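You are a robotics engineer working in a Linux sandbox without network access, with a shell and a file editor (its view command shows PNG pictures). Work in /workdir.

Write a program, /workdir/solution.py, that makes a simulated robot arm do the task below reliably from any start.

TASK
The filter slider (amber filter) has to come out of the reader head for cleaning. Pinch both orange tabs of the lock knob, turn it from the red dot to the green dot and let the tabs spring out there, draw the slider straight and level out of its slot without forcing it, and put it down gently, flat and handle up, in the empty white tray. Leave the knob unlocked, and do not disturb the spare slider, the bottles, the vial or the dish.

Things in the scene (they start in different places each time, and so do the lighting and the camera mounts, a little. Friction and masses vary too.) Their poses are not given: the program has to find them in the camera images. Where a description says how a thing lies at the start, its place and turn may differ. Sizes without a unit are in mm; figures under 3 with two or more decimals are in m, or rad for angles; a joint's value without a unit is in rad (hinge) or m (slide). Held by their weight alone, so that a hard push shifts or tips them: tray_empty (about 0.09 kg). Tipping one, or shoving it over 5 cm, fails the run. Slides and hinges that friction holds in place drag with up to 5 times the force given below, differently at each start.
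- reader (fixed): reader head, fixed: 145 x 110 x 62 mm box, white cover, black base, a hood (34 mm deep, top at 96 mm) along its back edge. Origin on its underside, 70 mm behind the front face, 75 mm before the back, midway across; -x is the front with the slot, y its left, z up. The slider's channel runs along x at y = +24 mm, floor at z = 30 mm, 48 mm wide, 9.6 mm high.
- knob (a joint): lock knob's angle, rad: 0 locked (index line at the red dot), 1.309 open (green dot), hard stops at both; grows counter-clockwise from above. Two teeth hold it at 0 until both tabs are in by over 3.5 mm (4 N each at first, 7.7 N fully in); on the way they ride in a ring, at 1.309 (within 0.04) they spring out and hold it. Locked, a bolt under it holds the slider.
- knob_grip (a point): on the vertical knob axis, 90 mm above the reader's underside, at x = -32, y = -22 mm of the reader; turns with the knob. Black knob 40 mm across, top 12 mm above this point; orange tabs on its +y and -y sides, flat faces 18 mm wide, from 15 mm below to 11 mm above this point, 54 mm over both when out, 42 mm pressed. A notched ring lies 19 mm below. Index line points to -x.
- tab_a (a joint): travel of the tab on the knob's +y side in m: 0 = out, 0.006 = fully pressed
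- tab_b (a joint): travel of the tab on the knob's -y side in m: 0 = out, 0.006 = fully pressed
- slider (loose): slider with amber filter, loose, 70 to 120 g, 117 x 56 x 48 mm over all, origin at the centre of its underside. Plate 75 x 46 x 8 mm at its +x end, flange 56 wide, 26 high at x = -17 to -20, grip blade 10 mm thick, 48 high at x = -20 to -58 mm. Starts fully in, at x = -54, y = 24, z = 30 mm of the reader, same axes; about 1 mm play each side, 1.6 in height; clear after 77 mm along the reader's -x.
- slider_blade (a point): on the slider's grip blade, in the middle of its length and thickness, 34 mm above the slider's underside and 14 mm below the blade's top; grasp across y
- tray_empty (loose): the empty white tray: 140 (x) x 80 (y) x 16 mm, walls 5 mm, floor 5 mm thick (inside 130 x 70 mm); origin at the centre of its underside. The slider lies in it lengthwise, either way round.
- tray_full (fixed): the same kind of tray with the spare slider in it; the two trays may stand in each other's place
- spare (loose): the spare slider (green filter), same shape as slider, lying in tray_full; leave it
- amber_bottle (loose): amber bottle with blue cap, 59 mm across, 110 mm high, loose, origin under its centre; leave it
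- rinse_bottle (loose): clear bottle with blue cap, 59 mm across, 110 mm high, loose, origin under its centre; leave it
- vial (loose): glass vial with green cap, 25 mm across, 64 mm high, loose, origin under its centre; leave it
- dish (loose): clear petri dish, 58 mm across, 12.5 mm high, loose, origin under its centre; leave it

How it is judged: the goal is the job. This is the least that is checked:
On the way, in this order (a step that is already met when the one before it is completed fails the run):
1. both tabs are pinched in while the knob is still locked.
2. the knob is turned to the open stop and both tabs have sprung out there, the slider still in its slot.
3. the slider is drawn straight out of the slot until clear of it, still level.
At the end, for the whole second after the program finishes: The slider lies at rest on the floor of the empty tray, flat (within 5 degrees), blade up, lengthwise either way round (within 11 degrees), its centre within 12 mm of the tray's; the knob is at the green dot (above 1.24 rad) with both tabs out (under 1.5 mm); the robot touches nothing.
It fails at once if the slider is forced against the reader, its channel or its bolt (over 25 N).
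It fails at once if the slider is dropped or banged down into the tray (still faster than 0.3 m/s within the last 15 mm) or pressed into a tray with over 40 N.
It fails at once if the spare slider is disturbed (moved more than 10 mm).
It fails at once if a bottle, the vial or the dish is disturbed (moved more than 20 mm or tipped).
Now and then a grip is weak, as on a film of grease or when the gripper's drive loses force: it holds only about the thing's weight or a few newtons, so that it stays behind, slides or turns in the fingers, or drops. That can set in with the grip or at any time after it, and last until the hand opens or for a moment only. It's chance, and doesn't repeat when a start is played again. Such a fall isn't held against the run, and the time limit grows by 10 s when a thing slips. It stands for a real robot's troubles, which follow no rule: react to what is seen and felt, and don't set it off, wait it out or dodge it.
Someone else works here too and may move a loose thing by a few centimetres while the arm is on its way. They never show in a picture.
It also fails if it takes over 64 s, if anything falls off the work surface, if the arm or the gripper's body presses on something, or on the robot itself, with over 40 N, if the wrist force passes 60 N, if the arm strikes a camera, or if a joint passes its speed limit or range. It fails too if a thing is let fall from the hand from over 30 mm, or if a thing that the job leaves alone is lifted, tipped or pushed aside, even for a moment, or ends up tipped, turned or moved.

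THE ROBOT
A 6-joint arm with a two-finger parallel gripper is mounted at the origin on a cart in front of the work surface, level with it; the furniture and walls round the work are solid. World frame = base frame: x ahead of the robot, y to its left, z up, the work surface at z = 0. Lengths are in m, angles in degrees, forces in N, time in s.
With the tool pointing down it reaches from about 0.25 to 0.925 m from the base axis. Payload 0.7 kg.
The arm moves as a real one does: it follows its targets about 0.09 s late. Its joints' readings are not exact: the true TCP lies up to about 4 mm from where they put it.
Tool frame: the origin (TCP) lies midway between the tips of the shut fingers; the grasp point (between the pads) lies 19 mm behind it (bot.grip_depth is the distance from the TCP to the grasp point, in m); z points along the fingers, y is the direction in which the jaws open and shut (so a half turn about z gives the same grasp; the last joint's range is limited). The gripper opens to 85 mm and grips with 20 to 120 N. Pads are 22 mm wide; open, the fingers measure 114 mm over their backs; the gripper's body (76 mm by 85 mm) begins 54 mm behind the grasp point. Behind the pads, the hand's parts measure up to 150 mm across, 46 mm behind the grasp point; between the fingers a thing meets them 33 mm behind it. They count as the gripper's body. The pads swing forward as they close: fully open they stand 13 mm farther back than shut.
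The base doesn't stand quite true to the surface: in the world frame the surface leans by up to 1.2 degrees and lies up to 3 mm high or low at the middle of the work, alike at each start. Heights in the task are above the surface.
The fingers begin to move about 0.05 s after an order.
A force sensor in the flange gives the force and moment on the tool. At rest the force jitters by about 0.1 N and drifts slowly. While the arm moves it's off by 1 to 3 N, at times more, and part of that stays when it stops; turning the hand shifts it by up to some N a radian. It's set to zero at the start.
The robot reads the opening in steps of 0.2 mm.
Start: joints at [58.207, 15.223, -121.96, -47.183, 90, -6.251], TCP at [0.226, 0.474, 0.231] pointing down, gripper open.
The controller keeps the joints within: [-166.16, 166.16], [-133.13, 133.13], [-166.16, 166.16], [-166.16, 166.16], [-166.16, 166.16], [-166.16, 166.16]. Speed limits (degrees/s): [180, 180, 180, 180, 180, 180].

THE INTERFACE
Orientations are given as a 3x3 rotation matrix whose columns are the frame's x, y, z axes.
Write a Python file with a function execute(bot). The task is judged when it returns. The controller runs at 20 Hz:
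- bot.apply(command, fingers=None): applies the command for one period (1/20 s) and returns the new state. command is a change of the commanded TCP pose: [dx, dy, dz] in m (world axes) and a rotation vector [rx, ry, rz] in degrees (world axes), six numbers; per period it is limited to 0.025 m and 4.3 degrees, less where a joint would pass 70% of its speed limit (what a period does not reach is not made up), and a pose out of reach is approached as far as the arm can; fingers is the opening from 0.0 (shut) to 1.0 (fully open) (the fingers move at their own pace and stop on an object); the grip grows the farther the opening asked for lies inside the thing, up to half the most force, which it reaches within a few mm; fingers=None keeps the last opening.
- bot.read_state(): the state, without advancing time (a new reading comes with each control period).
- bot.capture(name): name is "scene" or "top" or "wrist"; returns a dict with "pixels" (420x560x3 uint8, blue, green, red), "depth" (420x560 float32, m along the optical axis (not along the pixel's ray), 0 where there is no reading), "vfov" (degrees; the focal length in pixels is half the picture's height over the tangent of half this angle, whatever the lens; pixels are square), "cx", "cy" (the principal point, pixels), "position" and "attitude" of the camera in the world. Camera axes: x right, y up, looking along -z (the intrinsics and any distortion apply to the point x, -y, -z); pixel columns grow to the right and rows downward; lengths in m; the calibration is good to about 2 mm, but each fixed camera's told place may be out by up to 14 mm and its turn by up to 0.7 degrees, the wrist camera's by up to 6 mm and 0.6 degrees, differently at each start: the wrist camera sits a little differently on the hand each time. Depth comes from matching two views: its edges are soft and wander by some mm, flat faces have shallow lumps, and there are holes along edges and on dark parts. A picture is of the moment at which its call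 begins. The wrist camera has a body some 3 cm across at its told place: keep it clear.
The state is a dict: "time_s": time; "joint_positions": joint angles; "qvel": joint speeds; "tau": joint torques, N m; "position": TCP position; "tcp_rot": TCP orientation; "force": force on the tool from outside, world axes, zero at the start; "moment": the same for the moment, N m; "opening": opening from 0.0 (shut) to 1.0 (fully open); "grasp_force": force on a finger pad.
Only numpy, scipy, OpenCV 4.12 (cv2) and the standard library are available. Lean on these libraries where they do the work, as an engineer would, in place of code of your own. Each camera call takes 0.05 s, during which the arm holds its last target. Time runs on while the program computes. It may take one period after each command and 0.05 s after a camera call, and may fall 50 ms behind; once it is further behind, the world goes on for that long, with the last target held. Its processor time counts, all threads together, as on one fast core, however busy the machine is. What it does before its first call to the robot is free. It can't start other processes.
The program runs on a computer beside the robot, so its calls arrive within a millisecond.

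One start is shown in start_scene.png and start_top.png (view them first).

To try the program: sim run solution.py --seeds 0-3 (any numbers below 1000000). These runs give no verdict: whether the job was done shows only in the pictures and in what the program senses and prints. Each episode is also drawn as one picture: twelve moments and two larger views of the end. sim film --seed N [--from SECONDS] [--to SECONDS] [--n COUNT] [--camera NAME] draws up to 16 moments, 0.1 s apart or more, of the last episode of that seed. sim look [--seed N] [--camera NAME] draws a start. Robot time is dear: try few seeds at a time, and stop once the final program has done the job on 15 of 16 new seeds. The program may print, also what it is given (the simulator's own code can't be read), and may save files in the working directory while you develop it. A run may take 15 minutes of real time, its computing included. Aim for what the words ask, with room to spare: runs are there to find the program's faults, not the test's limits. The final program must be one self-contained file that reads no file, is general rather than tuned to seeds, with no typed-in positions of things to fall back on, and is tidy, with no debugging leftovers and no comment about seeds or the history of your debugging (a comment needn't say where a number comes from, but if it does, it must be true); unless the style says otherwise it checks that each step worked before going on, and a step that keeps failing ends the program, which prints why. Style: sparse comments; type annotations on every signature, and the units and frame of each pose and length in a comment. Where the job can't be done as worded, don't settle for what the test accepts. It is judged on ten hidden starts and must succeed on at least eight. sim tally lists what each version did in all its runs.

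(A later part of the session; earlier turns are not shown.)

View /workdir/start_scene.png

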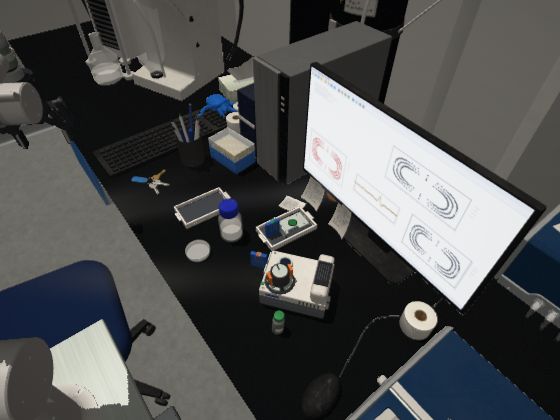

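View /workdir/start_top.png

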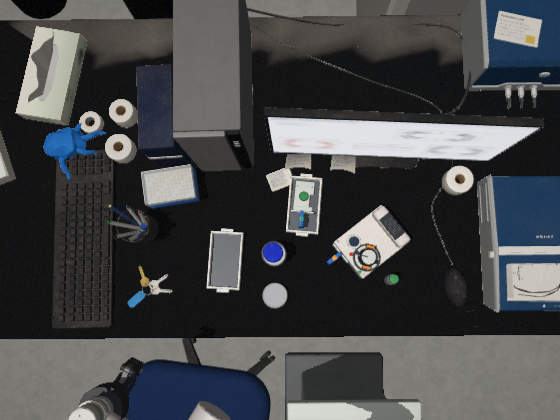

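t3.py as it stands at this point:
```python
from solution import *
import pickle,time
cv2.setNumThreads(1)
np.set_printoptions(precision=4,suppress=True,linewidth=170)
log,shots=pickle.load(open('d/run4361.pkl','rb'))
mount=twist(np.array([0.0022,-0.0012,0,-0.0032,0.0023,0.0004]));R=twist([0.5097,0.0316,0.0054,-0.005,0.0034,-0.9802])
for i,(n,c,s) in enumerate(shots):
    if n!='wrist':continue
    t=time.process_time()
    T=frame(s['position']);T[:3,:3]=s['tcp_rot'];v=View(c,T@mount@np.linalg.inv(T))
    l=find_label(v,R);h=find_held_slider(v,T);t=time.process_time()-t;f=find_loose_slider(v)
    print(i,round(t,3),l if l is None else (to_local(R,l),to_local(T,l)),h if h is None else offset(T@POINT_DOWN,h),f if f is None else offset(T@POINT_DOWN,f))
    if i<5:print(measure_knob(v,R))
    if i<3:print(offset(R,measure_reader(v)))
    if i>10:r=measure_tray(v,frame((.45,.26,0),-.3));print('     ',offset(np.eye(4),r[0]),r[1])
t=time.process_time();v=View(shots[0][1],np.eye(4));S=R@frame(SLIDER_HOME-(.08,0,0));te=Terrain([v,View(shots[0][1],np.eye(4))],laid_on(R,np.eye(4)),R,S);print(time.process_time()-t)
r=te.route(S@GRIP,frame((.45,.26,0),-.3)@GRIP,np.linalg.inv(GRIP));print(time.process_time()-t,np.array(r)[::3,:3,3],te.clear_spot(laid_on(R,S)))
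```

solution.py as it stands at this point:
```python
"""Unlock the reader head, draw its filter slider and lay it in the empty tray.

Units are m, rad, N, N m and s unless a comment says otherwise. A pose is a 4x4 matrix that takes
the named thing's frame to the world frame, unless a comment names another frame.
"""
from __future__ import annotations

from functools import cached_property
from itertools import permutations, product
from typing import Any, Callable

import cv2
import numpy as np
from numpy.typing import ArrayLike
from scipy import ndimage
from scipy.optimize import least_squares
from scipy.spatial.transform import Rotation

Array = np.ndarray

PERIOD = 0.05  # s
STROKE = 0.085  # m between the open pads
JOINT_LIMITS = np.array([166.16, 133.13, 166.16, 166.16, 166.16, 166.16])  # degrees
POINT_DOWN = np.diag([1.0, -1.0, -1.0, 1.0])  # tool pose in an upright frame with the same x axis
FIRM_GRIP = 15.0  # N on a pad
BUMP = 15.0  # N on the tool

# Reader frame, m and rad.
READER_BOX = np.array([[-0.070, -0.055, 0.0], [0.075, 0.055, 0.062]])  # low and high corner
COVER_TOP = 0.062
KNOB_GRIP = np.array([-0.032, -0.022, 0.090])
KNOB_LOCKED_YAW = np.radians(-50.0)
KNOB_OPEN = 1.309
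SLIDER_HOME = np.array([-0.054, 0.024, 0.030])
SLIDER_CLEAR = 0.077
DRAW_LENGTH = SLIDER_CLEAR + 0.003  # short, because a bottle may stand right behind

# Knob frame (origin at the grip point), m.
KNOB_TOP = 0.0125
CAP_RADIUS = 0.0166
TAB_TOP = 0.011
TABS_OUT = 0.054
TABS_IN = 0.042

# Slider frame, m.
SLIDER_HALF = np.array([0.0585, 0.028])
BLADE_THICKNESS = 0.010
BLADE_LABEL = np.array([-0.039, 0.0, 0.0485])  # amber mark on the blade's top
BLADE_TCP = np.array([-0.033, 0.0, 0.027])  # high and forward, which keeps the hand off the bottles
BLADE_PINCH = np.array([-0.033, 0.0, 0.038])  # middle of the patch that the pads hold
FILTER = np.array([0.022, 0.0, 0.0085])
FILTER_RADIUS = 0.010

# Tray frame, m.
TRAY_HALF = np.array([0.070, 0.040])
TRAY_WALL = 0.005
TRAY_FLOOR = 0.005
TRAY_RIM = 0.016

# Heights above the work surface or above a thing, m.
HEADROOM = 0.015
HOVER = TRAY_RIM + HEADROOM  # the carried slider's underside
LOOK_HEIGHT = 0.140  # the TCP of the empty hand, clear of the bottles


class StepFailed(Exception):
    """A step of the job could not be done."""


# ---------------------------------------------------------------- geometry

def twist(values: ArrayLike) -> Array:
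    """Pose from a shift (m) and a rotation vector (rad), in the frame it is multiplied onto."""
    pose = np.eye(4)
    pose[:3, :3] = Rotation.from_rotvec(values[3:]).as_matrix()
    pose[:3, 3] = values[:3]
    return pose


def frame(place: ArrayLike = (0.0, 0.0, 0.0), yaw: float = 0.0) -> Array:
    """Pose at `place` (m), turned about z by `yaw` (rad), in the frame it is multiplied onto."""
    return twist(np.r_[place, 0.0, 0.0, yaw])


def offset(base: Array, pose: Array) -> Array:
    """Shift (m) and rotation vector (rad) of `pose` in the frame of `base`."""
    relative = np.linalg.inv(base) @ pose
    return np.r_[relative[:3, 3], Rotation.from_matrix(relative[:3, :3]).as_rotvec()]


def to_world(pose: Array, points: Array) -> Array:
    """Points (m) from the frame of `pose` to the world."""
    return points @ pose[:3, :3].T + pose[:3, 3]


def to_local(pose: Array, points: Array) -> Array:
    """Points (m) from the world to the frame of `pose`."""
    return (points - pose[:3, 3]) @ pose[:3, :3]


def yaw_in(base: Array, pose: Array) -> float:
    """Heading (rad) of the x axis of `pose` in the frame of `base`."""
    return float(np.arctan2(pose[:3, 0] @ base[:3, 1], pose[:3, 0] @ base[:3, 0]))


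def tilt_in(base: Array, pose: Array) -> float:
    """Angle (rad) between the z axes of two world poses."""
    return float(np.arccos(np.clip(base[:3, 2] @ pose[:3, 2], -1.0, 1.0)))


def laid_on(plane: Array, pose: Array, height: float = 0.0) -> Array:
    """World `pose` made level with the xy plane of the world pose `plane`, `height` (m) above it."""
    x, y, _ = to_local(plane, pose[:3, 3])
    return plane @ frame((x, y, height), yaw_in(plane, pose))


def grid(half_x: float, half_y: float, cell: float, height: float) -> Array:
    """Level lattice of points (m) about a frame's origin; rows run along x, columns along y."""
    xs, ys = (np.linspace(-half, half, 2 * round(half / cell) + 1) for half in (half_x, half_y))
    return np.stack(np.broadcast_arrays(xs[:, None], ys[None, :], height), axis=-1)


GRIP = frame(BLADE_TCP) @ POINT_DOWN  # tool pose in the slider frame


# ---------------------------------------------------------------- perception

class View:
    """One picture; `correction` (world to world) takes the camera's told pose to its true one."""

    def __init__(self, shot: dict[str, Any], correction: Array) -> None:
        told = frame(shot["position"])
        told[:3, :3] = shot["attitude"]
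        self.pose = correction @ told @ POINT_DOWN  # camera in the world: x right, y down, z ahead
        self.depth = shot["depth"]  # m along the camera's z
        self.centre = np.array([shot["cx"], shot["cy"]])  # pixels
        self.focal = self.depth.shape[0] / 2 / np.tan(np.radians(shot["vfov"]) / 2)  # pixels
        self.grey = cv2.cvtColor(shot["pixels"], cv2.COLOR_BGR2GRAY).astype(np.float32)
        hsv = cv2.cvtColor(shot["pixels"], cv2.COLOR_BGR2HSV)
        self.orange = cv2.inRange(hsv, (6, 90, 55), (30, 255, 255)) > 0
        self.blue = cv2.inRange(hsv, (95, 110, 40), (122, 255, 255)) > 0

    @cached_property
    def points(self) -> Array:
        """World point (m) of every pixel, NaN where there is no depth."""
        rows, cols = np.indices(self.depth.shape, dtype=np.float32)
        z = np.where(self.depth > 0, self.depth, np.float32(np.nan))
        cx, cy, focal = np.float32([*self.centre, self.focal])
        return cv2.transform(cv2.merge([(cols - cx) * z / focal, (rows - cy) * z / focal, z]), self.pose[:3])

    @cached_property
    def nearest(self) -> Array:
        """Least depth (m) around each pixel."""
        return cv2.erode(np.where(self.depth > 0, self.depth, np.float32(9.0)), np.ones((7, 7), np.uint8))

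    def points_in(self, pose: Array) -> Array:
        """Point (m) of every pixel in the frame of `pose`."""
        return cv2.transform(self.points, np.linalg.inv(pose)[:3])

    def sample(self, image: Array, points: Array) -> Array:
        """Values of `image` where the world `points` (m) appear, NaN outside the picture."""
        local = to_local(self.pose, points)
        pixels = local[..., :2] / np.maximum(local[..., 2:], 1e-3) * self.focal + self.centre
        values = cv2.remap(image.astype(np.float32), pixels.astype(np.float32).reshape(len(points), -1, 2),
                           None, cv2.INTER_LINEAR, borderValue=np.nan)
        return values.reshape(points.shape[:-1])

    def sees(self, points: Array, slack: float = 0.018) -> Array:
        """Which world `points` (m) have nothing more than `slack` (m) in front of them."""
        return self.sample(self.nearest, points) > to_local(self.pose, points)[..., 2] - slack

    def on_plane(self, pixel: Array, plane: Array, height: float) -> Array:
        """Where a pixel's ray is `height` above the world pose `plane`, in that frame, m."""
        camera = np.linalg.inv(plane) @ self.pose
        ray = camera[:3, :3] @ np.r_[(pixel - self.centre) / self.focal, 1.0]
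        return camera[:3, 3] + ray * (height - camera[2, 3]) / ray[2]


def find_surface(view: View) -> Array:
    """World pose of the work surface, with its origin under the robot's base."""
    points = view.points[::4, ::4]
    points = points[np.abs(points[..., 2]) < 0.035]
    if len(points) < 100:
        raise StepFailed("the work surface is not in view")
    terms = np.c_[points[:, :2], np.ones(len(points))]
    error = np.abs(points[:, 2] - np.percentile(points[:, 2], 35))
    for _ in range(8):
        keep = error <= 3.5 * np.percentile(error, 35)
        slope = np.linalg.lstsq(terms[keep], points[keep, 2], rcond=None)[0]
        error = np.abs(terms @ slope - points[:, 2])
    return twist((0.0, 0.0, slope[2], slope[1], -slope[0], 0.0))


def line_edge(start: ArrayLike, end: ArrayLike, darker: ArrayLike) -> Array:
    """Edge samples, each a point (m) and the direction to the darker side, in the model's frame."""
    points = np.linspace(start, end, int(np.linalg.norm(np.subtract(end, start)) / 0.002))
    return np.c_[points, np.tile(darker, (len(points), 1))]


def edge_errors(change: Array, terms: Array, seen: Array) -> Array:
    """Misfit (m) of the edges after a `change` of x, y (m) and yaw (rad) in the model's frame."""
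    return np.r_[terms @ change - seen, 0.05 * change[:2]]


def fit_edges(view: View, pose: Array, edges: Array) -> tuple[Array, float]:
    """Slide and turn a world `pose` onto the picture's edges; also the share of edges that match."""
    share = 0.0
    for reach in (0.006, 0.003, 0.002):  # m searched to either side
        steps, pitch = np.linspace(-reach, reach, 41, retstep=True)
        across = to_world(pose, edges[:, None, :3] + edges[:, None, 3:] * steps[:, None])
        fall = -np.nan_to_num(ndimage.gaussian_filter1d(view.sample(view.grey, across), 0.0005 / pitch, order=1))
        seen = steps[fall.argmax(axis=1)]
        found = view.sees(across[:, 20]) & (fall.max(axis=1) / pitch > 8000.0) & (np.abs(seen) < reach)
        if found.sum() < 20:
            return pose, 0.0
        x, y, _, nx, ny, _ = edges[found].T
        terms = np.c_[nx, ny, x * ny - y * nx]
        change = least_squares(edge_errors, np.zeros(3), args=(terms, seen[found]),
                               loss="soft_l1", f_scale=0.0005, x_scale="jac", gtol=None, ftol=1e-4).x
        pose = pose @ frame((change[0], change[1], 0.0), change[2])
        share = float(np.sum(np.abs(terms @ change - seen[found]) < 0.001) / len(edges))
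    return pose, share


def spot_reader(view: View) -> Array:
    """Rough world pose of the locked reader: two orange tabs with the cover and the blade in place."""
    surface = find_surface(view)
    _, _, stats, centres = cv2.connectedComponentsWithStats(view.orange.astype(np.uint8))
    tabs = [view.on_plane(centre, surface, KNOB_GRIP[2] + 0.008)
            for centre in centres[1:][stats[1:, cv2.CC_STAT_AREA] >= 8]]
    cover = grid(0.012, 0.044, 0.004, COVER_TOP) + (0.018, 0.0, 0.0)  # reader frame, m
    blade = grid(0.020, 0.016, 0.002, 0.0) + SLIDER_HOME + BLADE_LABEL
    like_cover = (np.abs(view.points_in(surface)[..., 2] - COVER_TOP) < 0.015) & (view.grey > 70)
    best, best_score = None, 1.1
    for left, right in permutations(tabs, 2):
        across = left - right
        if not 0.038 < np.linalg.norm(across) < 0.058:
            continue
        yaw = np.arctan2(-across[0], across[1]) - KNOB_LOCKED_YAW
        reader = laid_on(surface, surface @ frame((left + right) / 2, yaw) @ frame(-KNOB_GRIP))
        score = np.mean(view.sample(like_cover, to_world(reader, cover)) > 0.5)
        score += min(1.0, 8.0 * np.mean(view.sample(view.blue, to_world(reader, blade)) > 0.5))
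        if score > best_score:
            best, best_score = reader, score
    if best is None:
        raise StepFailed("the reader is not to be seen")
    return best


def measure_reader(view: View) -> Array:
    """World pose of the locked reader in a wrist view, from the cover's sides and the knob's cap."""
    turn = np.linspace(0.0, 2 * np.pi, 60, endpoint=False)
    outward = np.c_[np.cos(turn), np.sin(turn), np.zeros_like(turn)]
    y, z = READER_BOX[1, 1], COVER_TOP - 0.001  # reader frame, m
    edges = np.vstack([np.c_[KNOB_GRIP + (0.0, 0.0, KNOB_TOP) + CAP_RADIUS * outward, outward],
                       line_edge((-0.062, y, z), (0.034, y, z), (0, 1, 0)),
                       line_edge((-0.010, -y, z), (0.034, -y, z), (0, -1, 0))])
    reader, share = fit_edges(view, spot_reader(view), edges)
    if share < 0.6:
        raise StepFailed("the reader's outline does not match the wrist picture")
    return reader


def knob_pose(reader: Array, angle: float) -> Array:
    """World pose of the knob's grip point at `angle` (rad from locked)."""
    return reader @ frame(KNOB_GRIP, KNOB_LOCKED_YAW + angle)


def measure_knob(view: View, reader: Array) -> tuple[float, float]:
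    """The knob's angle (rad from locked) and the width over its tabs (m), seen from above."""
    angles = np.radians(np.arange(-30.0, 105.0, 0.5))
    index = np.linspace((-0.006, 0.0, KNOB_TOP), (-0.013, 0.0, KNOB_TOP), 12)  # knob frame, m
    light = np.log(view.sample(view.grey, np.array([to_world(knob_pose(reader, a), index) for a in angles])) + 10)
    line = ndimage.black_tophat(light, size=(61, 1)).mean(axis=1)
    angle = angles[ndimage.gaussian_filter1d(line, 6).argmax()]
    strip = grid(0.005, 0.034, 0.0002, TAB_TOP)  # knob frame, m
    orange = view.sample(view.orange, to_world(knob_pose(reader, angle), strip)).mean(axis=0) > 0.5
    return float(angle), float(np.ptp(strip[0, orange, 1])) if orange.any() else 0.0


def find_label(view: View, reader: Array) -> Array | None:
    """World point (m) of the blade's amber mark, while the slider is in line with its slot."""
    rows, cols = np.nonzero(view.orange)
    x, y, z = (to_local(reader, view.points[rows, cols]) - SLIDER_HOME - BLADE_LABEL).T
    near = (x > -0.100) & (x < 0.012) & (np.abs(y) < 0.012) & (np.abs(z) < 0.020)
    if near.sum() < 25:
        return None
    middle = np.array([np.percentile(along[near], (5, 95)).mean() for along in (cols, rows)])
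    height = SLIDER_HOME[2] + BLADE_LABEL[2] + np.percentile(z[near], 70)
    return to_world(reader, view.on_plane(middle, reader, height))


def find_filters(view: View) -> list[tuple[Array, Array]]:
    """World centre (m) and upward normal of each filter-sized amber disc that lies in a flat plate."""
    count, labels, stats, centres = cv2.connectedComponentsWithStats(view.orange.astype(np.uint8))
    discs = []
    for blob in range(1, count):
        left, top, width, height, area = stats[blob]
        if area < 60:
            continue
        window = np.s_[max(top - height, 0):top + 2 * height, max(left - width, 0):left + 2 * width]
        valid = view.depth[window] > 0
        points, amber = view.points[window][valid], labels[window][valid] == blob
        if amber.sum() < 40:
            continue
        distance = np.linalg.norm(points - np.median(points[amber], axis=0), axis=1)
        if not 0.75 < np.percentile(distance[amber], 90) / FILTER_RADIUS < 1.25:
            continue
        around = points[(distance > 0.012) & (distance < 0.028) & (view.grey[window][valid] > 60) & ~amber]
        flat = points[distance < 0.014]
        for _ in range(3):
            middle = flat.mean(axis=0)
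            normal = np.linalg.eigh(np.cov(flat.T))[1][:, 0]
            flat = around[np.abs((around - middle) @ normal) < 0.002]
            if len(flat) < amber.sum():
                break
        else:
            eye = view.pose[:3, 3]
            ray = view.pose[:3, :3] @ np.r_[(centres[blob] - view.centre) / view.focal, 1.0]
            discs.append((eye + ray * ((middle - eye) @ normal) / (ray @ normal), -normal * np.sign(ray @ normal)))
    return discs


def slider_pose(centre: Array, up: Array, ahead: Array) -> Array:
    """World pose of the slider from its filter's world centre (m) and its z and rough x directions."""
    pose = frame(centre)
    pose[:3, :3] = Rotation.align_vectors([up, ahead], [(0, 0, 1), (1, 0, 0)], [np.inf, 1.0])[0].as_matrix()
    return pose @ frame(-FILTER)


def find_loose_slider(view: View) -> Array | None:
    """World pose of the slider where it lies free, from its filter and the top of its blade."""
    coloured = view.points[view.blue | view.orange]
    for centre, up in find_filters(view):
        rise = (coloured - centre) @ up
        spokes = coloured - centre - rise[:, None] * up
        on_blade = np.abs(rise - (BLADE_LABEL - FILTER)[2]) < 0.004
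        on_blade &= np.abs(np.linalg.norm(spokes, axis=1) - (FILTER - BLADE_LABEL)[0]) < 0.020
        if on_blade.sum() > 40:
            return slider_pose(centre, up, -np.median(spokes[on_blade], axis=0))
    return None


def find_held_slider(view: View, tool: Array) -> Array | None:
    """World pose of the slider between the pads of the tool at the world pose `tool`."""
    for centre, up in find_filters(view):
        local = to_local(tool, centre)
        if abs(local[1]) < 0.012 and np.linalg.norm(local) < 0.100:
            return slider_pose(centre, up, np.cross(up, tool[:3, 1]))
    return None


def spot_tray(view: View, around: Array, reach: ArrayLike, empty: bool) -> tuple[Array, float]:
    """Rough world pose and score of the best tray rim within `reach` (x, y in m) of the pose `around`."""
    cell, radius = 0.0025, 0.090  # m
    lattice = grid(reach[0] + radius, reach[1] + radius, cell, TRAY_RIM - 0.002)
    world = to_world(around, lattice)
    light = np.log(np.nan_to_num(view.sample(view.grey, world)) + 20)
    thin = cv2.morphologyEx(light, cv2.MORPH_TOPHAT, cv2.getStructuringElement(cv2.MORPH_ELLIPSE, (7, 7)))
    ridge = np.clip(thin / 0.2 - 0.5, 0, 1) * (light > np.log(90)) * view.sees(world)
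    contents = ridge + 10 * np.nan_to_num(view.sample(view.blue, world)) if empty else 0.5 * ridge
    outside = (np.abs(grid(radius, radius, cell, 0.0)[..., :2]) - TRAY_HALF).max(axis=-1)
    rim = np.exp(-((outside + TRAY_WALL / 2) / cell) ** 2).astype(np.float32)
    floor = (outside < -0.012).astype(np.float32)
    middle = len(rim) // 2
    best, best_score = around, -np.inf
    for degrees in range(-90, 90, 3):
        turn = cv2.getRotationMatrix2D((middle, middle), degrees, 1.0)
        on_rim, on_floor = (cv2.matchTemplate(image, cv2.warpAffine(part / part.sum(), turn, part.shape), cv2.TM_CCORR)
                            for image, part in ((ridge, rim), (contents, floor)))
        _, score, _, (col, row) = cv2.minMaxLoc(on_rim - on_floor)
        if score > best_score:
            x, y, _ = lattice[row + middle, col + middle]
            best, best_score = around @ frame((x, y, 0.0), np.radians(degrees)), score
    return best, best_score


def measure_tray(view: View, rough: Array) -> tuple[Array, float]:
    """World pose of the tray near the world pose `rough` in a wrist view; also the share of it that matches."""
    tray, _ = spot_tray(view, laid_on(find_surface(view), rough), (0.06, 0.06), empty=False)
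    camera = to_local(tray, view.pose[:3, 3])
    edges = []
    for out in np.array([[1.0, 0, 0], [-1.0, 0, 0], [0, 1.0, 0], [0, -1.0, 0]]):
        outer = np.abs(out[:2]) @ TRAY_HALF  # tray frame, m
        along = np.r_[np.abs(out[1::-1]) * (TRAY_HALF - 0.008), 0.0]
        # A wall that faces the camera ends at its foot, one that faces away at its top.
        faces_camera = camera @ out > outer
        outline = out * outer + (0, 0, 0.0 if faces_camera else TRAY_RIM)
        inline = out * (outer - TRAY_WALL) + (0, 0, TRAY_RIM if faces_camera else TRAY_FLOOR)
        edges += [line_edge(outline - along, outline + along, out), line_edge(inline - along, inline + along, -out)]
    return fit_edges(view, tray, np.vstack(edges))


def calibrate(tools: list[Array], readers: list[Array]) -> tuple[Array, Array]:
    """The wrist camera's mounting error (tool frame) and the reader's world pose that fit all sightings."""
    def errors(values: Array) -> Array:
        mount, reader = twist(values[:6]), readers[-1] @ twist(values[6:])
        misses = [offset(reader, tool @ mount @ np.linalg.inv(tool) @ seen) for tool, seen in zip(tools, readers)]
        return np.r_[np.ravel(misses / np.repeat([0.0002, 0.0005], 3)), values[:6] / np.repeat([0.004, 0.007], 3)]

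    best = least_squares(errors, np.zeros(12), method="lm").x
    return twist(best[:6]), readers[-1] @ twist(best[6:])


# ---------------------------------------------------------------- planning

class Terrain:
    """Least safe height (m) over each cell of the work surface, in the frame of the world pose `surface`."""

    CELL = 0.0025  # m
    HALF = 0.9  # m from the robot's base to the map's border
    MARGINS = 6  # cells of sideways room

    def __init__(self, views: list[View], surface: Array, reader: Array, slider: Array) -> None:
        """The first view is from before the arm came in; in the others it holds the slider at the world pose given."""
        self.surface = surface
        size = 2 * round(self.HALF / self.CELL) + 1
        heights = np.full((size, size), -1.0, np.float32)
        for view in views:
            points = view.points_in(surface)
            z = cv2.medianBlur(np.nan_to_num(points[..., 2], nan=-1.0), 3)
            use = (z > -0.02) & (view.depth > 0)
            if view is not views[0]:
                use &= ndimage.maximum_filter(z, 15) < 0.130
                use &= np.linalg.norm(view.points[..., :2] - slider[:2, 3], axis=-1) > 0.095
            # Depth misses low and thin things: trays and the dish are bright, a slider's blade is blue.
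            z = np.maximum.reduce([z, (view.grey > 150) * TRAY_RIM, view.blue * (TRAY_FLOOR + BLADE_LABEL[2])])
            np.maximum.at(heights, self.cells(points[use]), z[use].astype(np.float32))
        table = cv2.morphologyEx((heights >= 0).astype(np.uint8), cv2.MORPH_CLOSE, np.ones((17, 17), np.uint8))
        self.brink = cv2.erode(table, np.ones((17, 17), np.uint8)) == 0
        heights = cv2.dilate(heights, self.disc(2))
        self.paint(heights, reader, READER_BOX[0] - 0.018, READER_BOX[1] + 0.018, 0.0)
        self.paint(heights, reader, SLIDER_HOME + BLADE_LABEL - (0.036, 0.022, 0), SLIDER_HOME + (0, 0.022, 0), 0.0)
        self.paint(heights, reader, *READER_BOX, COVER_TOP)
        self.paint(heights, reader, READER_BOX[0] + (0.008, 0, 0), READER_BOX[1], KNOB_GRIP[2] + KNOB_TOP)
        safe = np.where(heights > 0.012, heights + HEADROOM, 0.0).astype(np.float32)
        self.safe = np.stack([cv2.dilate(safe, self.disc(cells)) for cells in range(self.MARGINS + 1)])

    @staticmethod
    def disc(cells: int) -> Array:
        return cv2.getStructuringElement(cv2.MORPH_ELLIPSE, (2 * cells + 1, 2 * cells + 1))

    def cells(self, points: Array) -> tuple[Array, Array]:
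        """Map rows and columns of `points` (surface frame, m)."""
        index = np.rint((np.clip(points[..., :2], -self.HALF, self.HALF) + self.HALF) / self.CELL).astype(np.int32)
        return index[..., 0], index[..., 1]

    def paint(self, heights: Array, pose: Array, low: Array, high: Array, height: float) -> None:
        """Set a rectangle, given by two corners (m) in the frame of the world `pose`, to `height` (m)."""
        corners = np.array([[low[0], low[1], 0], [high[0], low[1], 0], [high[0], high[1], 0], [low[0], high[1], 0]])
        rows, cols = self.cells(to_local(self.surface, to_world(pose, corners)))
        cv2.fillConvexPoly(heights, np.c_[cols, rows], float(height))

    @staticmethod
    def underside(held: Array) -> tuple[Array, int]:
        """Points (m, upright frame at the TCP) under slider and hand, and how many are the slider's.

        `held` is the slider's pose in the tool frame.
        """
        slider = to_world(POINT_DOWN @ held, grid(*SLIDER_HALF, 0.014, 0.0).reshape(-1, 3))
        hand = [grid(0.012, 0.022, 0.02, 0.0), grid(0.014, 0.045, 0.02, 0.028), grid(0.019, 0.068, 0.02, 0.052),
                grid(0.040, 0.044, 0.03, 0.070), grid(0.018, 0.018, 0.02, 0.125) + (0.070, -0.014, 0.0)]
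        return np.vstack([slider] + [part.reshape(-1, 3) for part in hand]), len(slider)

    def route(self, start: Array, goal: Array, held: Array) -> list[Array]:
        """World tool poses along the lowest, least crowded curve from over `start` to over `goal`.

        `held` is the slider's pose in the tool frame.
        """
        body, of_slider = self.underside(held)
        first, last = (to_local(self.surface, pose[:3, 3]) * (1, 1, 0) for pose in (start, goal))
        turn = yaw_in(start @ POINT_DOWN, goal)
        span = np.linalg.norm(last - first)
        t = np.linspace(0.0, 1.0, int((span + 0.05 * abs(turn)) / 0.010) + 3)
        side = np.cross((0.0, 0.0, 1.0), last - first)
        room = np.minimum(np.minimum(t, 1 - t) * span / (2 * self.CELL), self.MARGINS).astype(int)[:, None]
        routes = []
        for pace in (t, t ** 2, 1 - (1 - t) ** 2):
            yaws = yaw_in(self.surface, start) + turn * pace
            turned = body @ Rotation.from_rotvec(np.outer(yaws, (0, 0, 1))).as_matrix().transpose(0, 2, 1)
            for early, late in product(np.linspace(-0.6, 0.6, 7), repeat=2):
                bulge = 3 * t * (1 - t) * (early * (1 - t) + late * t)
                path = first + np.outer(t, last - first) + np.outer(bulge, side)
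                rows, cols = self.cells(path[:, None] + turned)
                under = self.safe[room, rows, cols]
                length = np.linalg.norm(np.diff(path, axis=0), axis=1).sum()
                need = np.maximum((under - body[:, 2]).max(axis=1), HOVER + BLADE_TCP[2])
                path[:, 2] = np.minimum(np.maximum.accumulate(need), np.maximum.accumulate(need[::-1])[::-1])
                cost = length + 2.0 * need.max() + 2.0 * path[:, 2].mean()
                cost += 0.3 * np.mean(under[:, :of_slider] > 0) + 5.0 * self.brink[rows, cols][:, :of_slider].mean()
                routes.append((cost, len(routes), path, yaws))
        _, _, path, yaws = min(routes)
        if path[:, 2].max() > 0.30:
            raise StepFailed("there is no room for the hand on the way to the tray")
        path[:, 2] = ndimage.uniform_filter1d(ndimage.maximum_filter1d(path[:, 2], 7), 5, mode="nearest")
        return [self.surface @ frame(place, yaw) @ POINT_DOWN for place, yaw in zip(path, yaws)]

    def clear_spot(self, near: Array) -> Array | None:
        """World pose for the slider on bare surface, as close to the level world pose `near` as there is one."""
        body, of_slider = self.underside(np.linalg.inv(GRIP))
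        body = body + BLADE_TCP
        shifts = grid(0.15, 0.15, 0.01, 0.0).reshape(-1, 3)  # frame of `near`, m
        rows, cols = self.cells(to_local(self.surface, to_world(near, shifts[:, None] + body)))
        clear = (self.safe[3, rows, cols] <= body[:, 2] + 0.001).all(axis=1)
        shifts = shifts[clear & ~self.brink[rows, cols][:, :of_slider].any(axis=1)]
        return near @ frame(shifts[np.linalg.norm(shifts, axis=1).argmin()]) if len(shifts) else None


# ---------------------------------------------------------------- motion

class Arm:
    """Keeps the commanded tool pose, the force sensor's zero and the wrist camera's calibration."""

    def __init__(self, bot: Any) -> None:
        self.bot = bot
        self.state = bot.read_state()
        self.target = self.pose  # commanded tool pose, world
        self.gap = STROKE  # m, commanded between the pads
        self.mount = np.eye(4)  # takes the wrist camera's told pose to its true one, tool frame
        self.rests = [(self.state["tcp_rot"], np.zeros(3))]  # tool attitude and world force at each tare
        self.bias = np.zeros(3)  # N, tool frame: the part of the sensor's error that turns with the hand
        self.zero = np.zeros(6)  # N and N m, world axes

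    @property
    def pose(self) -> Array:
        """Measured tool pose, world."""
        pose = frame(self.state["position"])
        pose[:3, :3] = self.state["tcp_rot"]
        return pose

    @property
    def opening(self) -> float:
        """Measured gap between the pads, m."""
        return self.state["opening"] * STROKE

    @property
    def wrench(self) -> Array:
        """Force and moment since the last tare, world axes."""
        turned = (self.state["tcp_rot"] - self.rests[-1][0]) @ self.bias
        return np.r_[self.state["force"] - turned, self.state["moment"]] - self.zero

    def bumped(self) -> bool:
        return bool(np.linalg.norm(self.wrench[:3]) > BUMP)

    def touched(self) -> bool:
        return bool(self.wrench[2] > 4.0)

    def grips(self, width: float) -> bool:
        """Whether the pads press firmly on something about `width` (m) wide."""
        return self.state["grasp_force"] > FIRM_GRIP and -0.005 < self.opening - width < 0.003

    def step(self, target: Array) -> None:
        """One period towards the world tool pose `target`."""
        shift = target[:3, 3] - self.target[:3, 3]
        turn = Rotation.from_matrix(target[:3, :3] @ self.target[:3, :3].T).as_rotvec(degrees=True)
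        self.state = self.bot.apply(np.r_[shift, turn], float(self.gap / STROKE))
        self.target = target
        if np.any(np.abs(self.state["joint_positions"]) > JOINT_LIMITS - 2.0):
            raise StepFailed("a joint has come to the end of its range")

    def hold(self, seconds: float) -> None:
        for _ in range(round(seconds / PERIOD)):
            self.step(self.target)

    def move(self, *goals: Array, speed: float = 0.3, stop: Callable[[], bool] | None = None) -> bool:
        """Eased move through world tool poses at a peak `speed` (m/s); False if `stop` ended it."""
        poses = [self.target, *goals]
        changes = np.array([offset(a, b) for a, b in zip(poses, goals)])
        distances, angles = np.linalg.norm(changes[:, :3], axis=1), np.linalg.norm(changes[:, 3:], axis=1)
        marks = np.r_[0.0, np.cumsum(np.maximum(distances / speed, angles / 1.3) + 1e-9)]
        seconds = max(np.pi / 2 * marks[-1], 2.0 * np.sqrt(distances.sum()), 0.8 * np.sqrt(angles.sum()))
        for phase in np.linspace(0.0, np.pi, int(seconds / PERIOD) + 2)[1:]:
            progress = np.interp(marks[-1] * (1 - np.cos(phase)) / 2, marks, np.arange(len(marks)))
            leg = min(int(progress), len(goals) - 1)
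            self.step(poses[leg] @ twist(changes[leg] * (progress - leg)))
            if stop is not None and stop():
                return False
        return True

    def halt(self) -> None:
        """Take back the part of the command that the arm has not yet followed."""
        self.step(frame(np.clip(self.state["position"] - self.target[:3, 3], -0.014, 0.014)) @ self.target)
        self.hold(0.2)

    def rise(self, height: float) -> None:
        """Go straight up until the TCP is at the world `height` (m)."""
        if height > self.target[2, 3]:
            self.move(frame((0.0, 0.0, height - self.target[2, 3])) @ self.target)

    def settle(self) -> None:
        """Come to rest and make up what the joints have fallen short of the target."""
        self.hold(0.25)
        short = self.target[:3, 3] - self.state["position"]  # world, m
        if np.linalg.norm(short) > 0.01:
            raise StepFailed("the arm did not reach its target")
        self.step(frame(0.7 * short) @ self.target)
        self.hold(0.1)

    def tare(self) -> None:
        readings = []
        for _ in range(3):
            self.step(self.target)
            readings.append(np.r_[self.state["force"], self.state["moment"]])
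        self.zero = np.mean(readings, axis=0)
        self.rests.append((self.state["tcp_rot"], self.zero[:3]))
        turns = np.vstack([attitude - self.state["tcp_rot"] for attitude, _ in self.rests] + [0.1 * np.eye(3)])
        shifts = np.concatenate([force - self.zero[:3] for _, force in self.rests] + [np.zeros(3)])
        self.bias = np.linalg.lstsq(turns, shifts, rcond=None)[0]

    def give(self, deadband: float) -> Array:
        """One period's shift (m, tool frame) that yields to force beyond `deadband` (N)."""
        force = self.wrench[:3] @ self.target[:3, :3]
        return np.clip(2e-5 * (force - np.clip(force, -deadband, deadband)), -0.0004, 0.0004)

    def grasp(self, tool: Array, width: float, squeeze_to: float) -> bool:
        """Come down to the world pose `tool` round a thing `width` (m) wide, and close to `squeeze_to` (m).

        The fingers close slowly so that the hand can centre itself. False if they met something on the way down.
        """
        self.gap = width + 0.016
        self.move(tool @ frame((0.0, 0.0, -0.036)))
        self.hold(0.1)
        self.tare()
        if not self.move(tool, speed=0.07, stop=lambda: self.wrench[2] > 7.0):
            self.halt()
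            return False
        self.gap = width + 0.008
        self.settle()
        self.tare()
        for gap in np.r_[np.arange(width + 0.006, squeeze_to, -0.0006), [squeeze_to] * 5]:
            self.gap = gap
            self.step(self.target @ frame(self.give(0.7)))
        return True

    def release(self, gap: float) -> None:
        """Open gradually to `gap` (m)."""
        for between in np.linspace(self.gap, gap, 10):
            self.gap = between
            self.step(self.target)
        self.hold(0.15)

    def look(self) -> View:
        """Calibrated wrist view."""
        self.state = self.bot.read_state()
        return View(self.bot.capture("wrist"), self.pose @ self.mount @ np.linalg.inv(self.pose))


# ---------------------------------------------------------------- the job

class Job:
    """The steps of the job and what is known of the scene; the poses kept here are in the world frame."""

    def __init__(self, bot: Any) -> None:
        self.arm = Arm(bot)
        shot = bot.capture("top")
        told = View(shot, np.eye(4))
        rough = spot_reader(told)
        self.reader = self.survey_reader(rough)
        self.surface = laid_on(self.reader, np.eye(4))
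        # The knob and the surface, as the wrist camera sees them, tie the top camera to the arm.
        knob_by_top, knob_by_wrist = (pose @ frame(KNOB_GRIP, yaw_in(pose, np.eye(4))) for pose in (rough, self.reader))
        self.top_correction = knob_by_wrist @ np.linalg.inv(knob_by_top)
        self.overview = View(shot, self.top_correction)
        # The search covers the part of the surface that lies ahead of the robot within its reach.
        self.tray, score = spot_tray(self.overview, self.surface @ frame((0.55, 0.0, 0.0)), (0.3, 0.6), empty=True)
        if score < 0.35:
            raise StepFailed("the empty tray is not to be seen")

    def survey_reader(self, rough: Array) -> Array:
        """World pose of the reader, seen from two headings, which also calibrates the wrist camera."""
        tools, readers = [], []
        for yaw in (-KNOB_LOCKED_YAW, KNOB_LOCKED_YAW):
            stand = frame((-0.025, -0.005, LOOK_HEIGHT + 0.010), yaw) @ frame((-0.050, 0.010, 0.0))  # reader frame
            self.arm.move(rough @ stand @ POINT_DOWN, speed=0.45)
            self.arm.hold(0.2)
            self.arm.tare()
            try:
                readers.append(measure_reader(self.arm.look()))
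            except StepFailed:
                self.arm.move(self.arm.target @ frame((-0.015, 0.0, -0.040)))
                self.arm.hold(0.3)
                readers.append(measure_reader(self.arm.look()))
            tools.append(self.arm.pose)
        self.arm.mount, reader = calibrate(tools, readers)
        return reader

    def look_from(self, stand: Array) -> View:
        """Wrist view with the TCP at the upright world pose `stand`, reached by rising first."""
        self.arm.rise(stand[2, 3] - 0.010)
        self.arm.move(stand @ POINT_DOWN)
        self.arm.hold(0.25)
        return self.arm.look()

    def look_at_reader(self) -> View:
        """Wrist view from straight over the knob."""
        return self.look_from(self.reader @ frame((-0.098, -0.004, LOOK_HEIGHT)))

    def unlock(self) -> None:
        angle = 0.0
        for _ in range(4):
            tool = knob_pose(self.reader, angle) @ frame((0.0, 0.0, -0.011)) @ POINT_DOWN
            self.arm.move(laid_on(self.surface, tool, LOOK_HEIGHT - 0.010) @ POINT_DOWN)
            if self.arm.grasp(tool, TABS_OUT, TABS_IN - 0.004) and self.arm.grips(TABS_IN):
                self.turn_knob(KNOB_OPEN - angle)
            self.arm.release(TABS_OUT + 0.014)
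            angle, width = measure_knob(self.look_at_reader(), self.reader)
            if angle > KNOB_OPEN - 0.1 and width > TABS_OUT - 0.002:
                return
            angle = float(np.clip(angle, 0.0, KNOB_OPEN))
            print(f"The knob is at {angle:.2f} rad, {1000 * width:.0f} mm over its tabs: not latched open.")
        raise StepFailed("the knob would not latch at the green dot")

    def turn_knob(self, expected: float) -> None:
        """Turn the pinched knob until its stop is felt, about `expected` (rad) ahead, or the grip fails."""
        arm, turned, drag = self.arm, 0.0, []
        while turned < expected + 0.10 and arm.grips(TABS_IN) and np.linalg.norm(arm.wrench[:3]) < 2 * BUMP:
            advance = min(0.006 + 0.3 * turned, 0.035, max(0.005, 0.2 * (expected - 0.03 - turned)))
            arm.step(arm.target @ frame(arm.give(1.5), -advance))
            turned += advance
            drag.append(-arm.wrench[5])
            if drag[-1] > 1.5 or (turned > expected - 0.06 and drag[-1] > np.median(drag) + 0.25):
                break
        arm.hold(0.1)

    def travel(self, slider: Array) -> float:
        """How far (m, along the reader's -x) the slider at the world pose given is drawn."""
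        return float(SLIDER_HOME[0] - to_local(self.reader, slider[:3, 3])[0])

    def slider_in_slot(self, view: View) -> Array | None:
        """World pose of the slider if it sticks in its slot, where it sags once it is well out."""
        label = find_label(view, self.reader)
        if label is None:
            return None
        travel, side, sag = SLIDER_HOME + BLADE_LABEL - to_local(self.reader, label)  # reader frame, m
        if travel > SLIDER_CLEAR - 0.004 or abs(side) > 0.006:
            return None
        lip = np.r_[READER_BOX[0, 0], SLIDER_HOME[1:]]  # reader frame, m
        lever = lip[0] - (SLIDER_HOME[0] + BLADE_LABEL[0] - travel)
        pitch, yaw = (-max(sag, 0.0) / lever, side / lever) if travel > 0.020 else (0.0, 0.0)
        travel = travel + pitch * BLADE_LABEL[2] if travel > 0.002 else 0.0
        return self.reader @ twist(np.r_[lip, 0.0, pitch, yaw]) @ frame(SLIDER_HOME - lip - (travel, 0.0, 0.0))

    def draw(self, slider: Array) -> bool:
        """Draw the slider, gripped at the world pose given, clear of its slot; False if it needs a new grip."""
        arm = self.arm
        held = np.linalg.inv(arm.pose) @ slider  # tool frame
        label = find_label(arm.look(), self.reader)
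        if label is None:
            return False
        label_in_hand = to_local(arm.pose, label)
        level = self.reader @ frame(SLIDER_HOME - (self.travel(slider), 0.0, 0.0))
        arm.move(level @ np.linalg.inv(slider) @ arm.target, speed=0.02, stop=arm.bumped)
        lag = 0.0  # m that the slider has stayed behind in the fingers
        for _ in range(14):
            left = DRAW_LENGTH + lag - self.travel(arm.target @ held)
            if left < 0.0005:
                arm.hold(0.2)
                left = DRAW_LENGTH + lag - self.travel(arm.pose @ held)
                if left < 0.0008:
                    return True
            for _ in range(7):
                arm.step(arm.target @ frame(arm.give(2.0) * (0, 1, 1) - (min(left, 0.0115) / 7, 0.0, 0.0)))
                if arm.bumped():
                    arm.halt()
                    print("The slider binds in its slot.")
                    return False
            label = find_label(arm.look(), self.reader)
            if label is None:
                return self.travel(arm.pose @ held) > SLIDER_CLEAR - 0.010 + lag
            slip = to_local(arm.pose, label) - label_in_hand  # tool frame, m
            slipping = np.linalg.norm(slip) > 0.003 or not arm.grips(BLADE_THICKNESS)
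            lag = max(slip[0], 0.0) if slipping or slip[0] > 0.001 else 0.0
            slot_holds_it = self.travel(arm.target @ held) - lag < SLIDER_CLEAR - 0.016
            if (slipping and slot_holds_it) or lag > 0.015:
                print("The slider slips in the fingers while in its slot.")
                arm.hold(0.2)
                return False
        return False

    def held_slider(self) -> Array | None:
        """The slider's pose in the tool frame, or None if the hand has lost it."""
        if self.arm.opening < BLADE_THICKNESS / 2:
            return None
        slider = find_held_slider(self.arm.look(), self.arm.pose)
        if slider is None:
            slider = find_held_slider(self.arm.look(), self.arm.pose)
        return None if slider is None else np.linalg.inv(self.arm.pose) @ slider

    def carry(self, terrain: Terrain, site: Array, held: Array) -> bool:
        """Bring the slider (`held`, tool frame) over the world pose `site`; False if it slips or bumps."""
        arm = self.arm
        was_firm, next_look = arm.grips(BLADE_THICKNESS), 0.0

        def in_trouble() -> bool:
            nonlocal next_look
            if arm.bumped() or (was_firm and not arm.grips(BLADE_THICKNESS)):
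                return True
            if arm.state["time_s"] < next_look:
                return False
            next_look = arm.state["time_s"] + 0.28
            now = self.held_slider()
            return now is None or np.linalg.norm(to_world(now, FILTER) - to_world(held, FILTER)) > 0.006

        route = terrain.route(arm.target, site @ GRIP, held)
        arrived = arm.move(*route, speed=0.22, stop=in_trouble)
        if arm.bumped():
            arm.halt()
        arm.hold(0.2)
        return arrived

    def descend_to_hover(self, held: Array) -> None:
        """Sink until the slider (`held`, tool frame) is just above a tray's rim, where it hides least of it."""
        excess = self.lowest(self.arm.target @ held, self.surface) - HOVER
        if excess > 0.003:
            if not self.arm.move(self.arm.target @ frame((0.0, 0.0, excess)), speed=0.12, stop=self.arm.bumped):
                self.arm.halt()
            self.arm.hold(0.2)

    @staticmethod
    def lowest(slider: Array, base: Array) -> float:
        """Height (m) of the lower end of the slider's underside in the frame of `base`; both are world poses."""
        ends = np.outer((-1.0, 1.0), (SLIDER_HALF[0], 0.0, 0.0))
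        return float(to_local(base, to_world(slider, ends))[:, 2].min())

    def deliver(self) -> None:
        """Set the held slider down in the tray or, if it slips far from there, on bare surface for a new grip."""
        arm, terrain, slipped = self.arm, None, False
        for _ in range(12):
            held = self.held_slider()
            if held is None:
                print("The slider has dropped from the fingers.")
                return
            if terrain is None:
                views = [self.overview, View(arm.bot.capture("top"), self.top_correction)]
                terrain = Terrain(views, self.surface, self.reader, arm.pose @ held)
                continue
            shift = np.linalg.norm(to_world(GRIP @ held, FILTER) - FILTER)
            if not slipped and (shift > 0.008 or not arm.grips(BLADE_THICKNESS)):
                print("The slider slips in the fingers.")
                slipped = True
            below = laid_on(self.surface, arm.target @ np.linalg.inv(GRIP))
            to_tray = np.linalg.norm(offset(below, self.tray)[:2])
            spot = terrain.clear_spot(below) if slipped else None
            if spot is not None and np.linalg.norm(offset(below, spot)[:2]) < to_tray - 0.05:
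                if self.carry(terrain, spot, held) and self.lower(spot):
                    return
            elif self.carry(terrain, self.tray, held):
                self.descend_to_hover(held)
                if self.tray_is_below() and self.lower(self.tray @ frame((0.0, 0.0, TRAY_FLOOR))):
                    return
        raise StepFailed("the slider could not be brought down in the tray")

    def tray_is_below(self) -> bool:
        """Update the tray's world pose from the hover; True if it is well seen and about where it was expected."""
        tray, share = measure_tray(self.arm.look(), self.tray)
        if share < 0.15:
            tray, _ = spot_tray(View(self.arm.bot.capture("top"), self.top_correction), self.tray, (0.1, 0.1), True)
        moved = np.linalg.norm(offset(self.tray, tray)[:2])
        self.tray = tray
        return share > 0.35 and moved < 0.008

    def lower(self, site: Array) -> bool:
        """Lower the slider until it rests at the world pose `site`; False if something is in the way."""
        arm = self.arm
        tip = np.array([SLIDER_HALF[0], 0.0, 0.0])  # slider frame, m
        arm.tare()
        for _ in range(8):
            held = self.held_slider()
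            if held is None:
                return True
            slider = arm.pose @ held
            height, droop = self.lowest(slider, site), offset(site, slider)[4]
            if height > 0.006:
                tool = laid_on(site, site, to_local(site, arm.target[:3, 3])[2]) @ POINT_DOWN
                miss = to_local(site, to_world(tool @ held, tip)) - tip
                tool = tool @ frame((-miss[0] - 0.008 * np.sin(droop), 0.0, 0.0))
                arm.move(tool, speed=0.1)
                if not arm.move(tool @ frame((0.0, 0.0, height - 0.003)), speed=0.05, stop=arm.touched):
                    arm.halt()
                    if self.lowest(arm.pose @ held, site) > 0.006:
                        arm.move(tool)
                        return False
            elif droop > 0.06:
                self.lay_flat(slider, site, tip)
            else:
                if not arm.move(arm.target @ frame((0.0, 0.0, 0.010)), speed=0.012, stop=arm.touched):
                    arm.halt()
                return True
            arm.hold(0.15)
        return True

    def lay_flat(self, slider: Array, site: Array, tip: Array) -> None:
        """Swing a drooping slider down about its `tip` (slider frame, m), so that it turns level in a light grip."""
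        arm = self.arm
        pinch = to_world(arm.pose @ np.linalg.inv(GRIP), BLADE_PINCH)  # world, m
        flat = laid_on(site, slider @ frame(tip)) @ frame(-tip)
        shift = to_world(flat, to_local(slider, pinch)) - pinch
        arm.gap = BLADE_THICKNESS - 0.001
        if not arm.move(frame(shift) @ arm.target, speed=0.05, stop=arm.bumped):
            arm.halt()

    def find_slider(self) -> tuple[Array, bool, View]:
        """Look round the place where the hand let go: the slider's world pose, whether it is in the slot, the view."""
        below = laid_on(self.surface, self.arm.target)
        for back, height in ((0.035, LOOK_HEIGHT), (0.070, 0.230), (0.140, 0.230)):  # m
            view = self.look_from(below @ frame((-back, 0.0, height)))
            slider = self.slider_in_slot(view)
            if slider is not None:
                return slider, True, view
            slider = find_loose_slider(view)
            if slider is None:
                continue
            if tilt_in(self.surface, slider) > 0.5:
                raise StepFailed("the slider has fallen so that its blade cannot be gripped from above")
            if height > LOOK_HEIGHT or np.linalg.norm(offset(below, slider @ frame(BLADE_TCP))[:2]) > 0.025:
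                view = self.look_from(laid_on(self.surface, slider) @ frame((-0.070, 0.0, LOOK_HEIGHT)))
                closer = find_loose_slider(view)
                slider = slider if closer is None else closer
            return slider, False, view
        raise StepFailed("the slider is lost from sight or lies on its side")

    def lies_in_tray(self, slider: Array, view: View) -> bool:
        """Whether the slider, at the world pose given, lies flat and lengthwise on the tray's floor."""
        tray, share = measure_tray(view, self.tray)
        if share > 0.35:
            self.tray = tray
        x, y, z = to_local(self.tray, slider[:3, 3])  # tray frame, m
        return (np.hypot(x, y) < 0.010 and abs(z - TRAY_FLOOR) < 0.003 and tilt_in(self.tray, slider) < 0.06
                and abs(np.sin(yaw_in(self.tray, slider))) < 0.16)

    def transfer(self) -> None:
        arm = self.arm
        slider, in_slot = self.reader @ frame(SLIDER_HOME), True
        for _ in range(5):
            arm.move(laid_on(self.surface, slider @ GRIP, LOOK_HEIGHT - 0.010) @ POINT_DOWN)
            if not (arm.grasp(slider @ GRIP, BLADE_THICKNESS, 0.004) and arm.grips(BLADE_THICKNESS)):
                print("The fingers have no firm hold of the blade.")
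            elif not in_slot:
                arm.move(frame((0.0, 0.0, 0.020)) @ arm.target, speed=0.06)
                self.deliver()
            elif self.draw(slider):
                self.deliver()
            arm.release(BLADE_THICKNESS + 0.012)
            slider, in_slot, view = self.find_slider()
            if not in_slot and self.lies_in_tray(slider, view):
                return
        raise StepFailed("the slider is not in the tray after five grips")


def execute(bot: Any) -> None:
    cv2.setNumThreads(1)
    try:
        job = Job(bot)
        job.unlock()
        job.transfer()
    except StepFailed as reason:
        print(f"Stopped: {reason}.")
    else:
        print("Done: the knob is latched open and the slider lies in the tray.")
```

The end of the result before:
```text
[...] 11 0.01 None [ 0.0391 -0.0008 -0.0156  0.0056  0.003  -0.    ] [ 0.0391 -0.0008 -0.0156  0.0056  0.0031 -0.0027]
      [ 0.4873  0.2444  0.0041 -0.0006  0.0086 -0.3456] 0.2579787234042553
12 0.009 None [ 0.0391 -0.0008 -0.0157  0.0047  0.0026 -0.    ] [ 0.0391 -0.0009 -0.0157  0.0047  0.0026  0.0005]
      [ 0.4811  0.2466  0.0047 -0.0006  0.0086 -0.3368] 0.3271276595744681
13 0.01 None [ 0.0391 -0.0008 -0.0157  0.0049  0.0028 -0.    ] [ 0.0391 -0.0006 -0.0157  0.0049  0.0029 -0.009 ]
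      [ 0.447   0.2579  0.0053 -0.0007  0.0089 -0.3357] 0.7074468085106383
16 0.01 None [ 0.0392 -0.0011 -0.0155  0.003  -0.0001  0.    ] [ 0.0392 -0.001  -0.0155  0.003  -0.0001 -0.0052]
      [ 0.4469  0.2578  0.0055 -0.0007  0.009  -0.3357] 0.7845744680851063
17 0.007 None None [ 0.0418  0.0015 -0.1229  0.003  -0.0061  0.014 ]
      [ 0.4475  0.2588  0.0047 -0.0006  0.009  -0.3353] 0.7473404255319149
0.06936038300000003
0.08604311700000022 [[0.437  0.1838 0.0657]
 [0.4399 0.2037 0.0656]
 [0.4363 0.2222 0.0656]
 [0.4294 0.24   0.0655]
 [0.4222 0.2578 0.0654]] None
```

```bash
cd /workdir; python3 - <<'E'
s=open('solution.py').read()
s=s.replace("""    light = np.log(np.nan_to_num(view.sample(view.grey, world)) + 20)
""","""    seen = view.sees(world).astype(np.float32)
    light = np.log(np.nan_to_num(view.sample(view.grey, world)) * seen + 20)
""")
s=s.replace("""(light > np.log(90)) * view.sees(world)
""","""(light > np.log(90))
    evidence = 1.5 * ridge - 0.5 * seen  # a hidden stretch of rim counts neither for nor against
""")
s=s.replace("((ridge, rim), (contents","((evidence, rim), (contents")
open('solution.py','w').write(s)
E
python3 t3.py | grep -A1 -E "^1[1-7]" | grep "^  "; cat solution.py dbg.py h.py > dev.py; sim run dev.py --seeds 1,6,18,20
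```

```text
      [ 0.4874  0.2444  0.0041 -0.0006  0.0086 -0.3439] 0.2579787234042553
      [ 0.4477  0.2582  0.005  -0.0006  0.0086 -0.3341] 0.3829787234042553
      [ 0.447   0.2579  0.0053 -0.0007  0.0089 -0.3357] 0.7047872340425532
      [ 0.4469  0.2578  0.0055 -0.0007  0.009  -0.3357] 0.7845744680851063
      [ 0.4475  0.2588  0.0047 -0.0006  0.009  -0.3353] 0.7473404255319149
seed 1: ran (31.62 s, 0.47 s of it while the program computed)
  peaks (forces smoothed over 0.04 s; joint_speed as a share of its limit): {'wrist_N': 15.86, 'joint_speed': 0.42}
  printed:
       calibrate (array([ 0.002 ,  0.0039,  0.    , -0.0031,  0.0022,  0.0005]), array([ 0.5866, -0.0908,  0.003 , -0.0058,  0.0096, -0.4655]))
       measure_knob [1.2741 0.054 ]
       measure_tray (array([-0.0014,  0.0003,  0.0003, -0.0006,  0.0008,  0.0357]), 0.62)
       measure_tray (array([ 0.0006,  0.0003, -0.0007, -0.0002, -0.0002,  0.0023]), 0.73)
       final [ 0.0003  0.      0.0044  0.0024 -0.0011  0.0119]
    Done: the knob is latched open and the slider lies in the tray.
    log 4143
seed 6: ran (31.48 s, 0.43 s of it while the program computed)
  peaks (forces smoothed over 0.04 s; joint_speed as a share of its limit): {'wrist_N': 17.47, 'joint_speed': 0.47}
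  printed:
       calibrate (array([-0.0002, -0.002 , -0.    , -0.0038,  0.003 , -0.0003]), array([ 0.4996, -0.1054,  0.0072, -0.0072,  0.0086, -0.7816]))
       measure_knob [1.309  0.0542]
       measure_tray (array([ 0.0013,  0.0013,  0.0005, -0.0009,  0.0009, -0.0094]), 0.63)
       measure_tray (array([-0.0006,  0.0004, -0.0009, -0.0001,  0.0002,  0.0013]), 0.65)
       final [ 0.0019 -0.0004  0.0045  0.0012  0.0003  0.017 ]
    Done: the knob is latched open and the slider lies in the tray.
    log 9446
seed 18: ran (37.91 s, 0.51 s of it while the program computed)
  peaks (forces smoothed over 0.04 s; joint_speed as a share of its limit): {'wrist_N': 12.67, 'joint_speed': 0.46}; upsets: ['tray_empty was moved 35 mm at 15.2 s']
  printed:
       calibrate (array([ 0.0029, -0.0016,  0.    , -0.0003,  0.0001, -0.0003]), array([ 0.5725,  0.0314,  0.0074, -0.0084,  0.0081, -0.9466]))
       measure_knob [1.2915 0.054 ]
    The slider slips in the fingers while in its slot.
       measure_tray (array([ 0.0312,  0.0134, -0.0001, -0.0007, -0.0002,  0.0138]), 0.56)
       measure_tray (array([ 0.0011,  0.0004, -0.0001, -0.0001, -0.0002,  0.0027]), 0.57)
       measure_tray (array([ 0.0003,  0.0002, -0.0002,  0.0004,  0.0007,  0.0012]), 0.65)
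       final [ 0.0003  0.0002  0.0044  0.0005 -0.0001  0.    ]
    Done: the knob is latched open and the slider lies in the tray.
    log 1806
seed 20: ran (39.79 s, 0.49 s of it while the program computed)
  peaks (forces smoothed over 0.04 s; joint_speed as a share of its limit): {'wrist_N': 17.65, 'joint_speed': 0.45}; upsets: ['tray_empty was moved 26 mm at 0.8 s']
  printed:
       calibrate (array([-0.0006, -0.0005, -0.    , -0.0039,  0.0057, -0.0001]), array([ 0.5453, -0.145 ,  0.0057, -0.0064,  0.0088, -0.7032]))
       measure_knob [1.2741 0.0542]
    The fingers have no firm hold of the blade.
       measure_tray (array([-0.0254,  0.0145, -0.0002, -0.0018,  0.0012,  0.0076]), 0.47)
       measure_tray (array([-0.0001,  0.    , -0.    ,  0.0002, -0.0002, -0.    ]), 0.61)
       measure_tray (array([-0.0004,  0.0001, -0.0006, -0.0002, -0.0007, -0.0014]), 0.84)
       final [ 0.0011  0.0003  0.0043  0.0027 -0.0031  0.0109]
    Done: the knob is latched open and the slider lies in the tray.
    log 5444
seed 1 drawn, picture: /workdir/pics/film_33_1.png
seed 6 drawn, picture: /workdir/pics/film_33_6.png
seed 18 drawn, picture: /workdir/pics/film_33_18.png
seed 20 drawn, picture: /workdir/pics/film_33_20.png
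4 run
```

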